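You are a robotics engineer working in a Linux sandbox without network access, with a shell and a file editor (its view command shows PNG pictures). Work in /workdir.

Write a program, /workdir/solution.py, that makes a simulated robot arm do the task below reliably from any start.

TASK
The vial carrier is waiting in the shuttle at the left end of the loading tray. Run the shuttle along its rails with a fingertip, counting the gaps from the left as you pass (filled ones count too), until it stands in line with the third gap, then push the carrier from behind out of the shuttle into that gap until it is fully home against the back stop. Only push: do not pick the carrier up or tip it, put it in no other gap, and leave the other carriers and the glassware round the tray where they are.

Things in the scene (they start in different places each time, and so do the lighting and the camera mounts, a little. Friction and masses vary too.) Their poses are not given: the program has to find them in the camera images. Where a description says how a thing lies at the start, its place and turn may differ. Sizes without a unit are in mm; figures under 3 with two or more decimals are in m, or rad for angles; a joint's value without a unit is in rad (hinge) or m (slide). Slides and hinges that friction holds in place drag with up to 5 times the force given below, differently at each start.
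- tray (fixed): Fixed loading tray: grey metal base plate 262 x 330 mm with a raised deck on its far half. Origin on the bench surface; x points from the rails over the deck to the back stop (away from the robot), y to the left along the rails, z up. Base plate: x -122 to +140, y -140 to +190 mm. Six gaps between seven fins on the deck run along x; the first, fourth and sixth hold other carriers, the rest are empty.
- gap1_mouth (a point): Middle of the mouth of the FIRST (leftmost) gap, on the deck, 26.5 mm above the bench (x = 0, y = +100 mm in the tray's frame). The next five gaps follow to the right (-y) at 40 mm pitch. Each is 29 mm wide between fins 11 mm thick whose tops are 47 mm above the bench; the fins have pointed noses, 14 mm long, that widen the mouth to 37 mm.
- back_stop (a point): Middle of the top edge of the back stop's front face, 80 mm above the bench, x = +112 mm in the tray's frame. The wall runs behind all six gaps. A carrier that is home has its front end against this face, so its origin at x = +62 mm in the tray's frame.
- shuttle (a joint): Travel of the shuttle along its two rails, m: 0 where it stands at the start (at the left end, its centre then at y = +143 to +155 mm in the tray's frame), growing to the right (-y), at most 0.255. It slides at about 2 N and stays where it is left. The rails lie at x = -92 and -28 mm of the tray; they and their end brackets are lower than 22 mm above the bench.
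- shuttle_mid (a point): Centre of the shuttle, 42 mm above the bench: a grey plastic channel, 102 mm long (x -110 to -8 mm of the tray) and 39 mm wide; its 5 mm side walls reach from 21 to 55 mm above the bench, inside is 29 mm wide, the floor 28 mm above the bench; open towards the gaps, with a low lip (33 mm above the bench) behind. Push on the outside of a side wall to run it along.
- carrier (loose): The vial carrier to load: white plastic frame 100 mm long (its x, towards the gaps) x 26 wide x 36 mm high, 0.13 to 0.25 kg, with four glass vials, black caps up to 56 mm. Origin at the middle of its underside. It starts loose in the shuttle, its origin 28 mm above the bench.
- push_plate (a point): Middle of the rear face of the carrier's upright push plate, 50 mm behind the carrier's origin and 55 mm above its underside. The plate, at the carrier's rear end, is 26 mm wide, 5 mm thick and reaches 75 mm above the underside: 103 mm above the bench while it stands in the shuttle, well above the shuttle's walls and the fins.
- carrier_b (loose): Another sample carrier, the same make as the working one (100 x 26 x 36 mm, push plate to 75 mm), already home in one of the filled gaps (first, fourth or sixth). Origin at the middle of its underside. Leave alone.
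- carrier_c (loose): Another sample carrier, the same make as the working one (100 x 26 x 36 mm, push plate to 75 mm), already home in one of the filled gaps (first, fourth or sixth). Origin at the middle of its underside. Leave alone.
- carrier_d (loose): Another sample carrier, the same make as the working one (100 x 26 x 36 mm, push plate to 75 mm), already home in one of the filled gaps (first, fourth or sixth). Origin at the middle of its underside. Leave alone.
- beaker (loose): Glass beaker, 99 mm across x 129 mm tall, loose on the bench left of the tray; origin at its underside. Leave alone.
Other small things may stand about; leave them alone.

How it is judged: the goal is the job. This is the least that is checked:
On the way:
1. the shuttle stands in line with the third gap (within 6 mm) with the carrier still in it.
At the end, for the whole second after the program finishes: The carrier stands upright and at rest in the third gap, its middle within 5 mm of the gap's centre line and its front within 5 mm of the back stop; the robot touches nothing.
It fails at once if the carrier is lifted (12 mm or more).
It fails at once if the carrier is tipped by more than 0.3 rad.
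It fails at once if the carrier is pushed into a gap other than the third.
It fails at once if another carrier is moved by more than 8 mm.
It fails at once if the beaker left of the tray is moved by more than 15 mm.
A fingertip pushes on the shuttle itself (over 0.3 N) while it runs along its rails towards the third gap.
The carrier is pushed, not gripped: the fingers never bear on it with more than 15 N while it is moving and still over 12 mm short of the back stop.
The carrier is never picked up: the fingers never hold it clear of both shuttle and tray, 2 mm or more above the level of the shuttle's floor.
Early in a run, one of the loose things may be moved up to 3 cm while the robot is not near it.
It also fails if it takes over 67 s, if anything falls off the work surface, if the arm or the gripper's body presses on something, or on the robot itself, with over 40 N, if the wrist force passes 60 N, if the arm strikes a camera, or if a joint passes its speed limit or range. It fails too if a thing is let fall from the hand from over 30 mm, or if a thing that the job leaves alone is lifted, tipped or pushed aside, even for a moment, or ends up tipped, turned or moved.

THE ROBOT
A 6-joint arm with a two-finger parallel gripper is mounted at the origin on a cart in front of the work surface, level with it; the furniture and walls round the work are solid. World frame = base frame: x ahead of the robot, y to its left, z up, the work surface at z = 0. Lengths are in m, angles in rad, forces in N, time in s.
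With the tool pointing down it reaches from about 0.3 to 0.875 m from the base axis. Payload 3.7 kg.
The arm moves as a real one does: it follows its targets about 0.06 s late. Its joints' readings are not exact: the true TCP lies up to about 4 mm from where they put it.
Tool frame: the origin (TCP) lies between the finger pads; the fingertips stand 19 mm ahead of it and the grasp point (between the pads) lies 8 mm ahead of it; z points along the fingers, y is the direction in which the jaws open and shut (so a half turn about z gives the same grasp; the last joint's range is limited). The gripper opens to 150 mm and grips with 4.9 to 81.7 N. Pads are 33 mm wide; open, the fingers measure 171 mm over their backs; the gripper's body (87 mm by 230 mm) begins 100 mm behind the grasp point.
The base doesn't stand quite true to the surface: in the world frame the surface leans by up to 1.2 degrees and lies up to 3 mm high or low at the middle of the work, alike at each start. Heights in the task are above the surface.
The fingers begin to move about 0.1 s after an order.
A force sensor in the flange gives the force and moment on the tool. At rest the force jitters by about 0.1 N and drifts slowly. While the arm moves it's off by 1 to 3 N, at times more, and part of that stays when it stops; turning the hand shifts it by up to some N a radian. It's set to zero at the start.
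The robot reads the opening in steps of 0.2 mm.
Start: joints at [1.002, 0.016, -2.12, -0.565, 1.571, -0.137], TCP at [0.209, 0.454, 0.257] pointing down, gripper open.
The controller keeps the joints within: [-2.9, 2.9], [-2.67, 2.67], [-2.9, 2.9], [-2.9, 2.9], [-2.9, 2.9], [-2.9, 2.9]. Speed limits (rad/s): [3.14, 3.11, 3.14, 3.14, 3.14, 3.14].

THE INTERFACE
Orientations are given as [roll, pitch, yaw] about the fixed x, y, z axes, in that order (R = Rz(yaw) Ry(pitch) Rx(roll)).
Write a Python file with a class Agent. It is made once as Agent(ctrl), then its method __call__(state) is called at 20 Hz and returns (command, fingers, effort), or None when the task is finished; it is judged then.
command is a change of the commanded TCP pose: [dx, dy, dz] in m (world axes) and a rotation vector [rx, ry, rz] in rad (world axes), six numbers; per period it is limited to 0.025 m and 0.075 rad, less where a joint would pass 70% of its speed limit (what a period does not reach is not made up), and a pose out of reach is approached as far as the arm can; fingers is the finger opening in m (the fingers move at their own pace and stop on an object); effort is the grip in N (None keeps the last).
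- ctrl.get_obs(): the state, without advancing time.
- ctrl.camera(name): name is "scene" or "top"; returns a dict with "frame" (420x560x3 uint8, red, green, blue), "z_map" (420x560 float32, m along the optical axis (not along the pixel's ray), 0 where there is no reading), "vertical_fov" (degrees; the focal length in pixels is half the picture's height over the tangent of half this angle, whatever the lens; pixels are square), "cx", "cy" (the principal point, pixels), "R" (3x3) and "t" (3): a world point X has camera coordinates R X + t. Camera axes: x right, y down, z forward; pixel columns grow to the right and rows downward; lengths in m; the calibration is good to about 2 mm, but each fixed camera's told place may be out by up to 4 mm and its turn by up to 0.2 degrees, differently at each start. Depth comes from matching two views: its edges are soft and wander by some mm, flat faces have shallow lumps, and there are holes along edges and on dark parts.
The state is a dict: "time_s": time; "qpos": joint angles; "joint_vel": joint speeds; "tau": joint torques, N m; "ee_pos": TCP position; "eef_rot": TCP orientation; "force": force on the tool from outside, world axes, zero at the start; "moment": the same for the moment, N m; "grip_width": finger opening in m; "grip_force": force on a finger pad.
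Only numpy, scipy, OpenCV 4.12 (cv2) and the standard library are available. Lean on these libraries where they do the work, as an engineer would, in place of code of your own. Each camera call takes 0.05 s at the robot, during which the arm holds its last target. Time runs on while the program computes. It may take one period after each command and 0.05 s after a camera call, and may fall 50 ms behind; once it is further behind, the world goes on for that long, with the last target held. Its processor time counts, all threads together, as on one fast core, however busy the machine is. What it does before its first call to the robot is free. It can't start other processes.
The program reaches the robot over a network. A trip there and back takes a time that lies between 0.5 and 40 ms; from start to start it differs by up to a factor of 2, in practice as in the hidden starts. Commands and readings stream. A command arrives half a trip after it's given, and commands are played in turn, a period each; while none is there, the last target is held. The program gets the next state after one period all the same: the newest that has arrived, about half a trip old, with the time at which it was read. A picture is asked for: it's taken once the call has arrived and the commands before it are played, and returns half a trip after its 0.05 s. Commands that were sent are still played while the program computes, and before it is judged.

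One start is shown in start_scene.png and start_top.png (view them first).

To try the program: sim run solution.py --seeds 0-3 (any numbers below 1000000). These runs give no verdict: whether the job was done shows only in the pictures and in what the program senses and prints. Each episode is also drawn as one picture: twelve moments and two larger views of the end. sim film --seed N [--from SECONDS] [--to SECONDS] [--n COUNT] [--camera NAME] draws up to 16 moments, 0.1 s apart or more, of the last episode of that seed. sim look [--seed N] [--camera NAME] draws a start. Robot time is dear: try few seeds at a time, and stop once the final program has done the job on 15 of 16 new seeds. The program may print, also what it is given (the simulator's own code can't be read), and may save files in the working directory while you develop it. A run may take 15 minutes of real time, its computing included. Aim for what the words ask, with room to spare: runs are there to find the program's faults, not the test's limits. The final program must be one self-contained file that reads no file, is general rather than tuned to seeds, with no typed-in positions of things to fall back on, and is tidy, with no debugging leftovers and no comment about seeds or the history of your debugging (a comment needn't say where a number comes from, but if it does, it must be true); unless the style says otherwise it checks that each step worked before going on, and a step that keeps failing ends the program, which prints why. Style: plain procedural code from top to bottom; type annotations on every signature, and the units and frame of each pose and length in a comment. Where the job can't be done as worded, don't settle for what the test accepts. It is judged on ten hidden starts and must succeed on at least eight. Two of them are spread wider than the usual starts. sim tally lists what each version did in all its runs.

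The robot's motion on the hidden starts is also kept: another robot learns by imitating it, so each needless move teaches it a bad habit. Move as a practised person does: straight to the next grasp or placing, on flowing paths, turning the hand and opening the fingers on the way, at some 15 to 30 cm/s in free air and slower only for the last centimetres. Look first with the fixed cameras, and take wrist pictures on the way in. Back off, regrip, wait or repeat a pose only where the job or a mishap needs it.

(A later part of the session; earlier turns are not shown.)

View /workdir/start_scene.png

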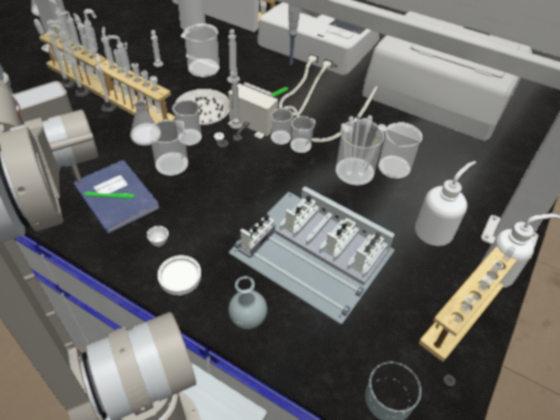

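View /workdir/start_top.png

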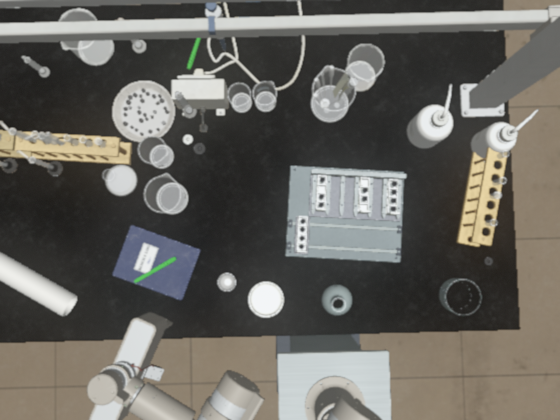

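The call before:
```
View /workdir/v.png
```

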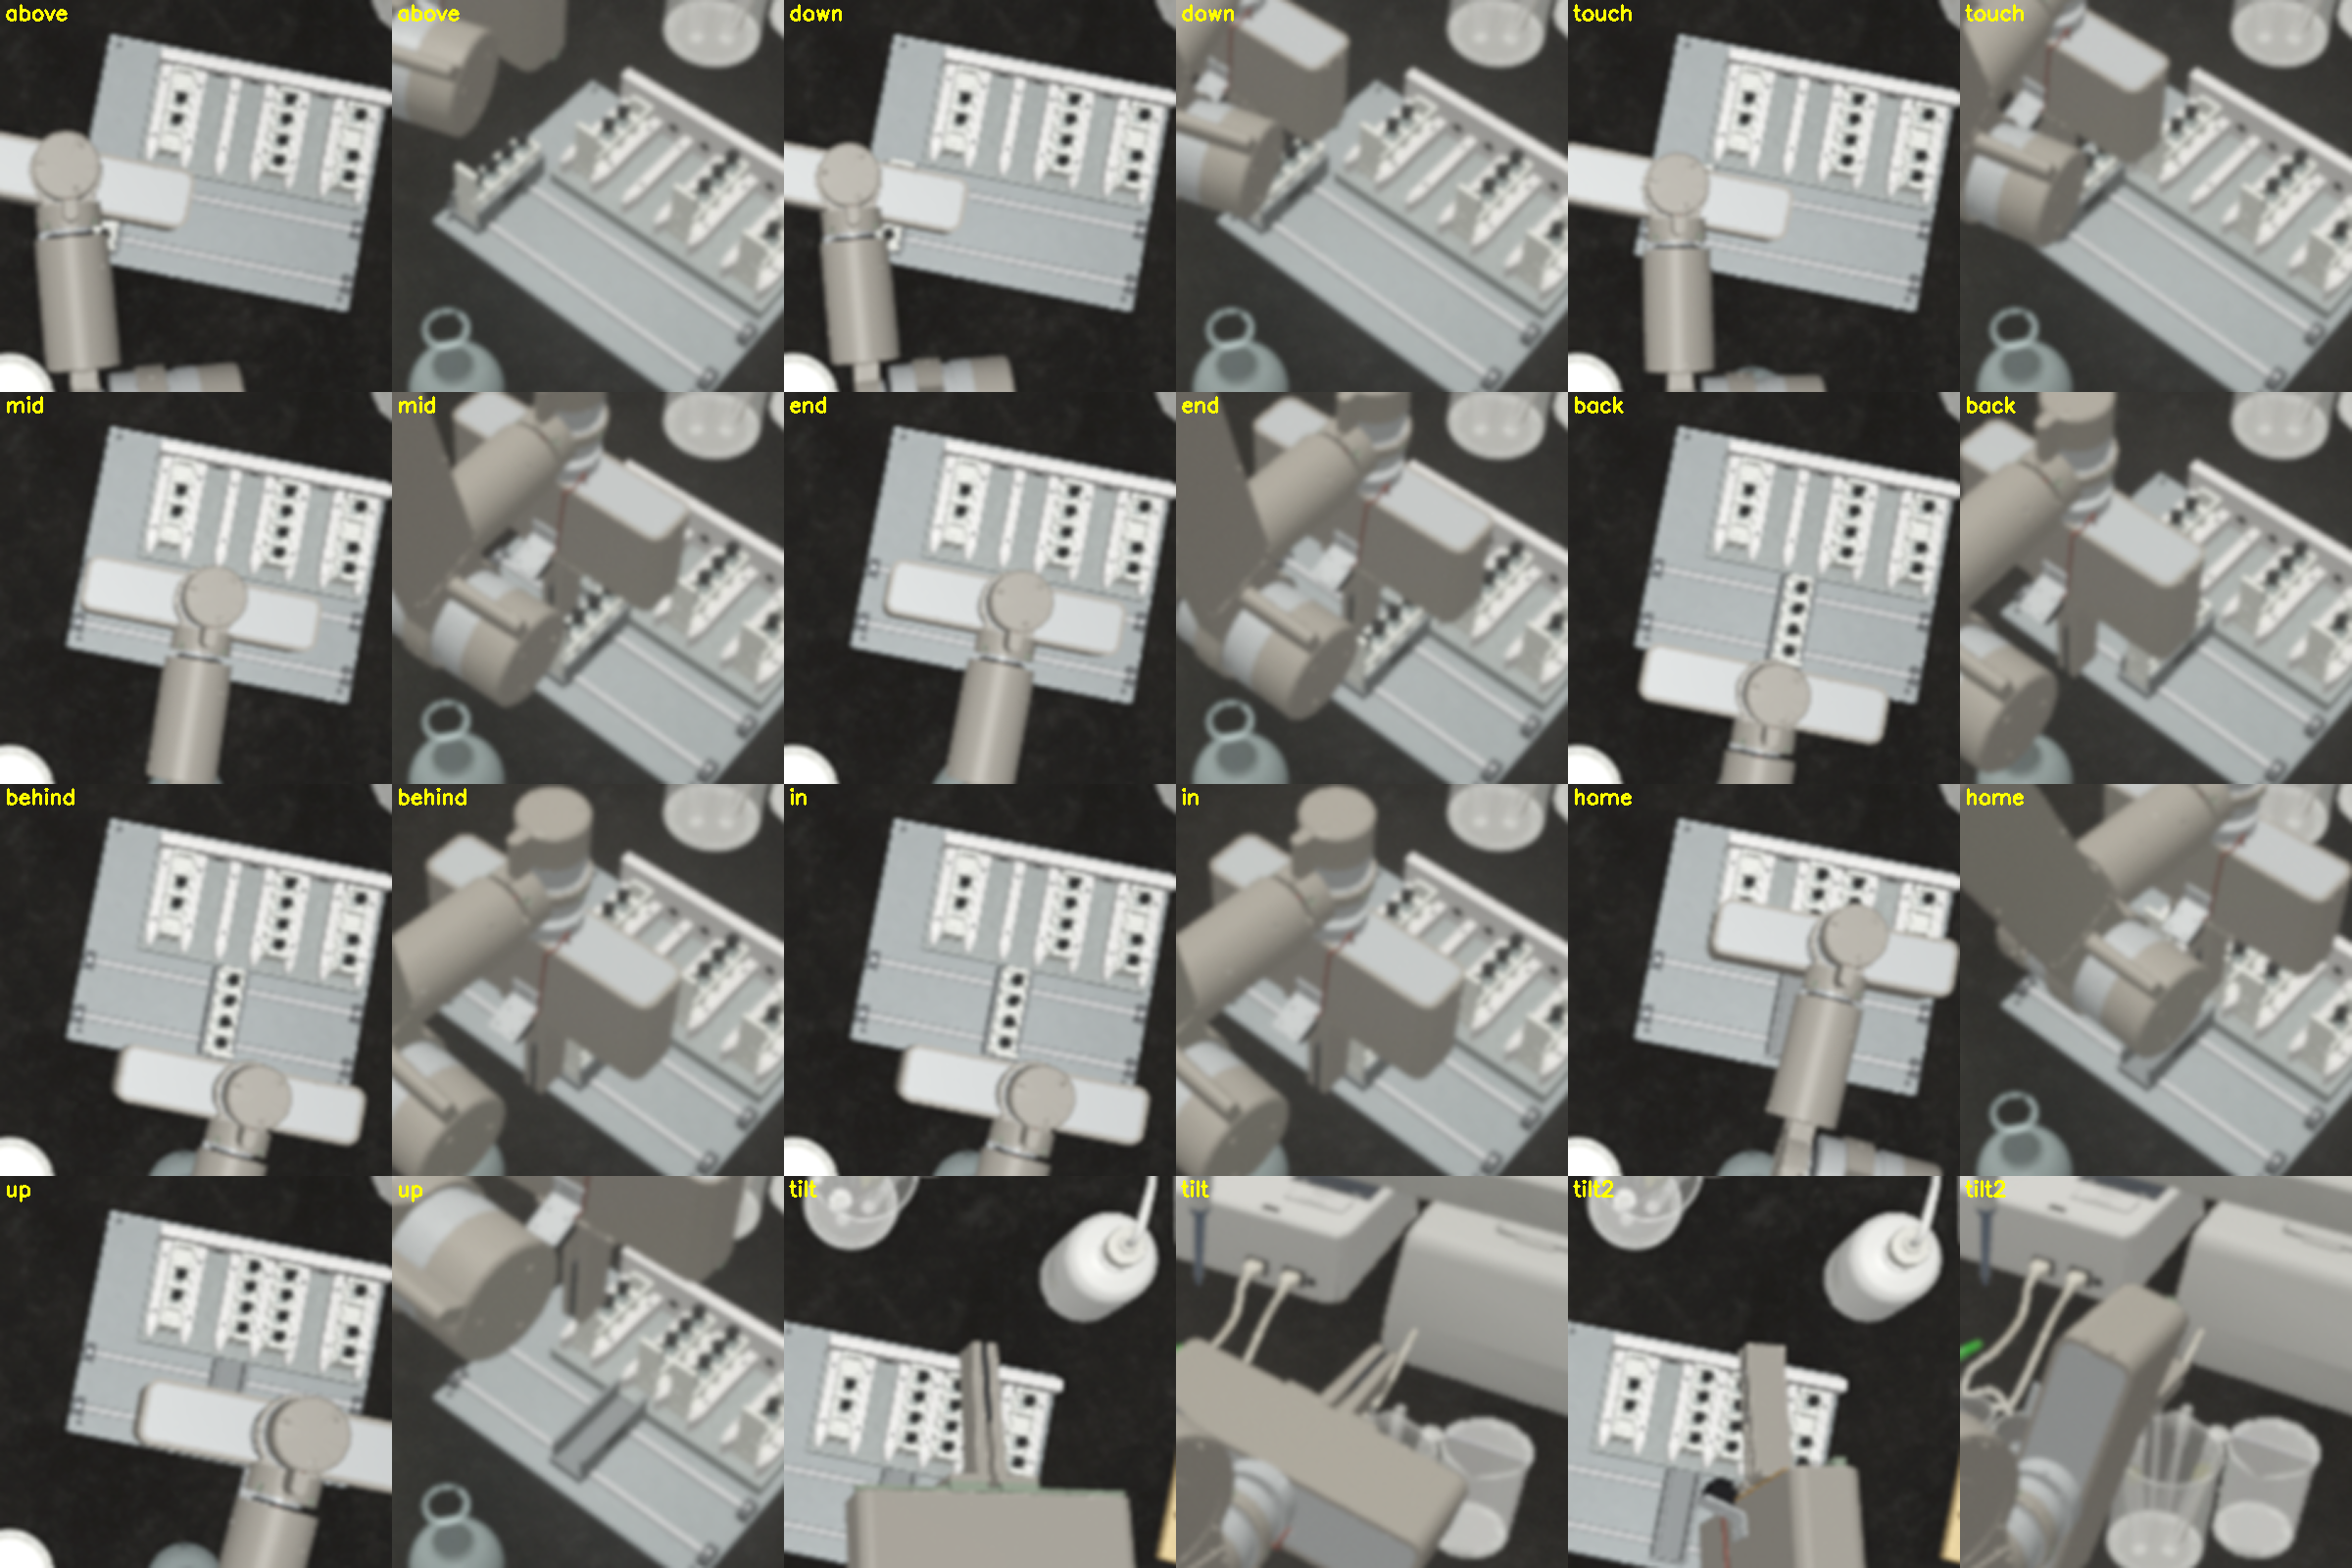

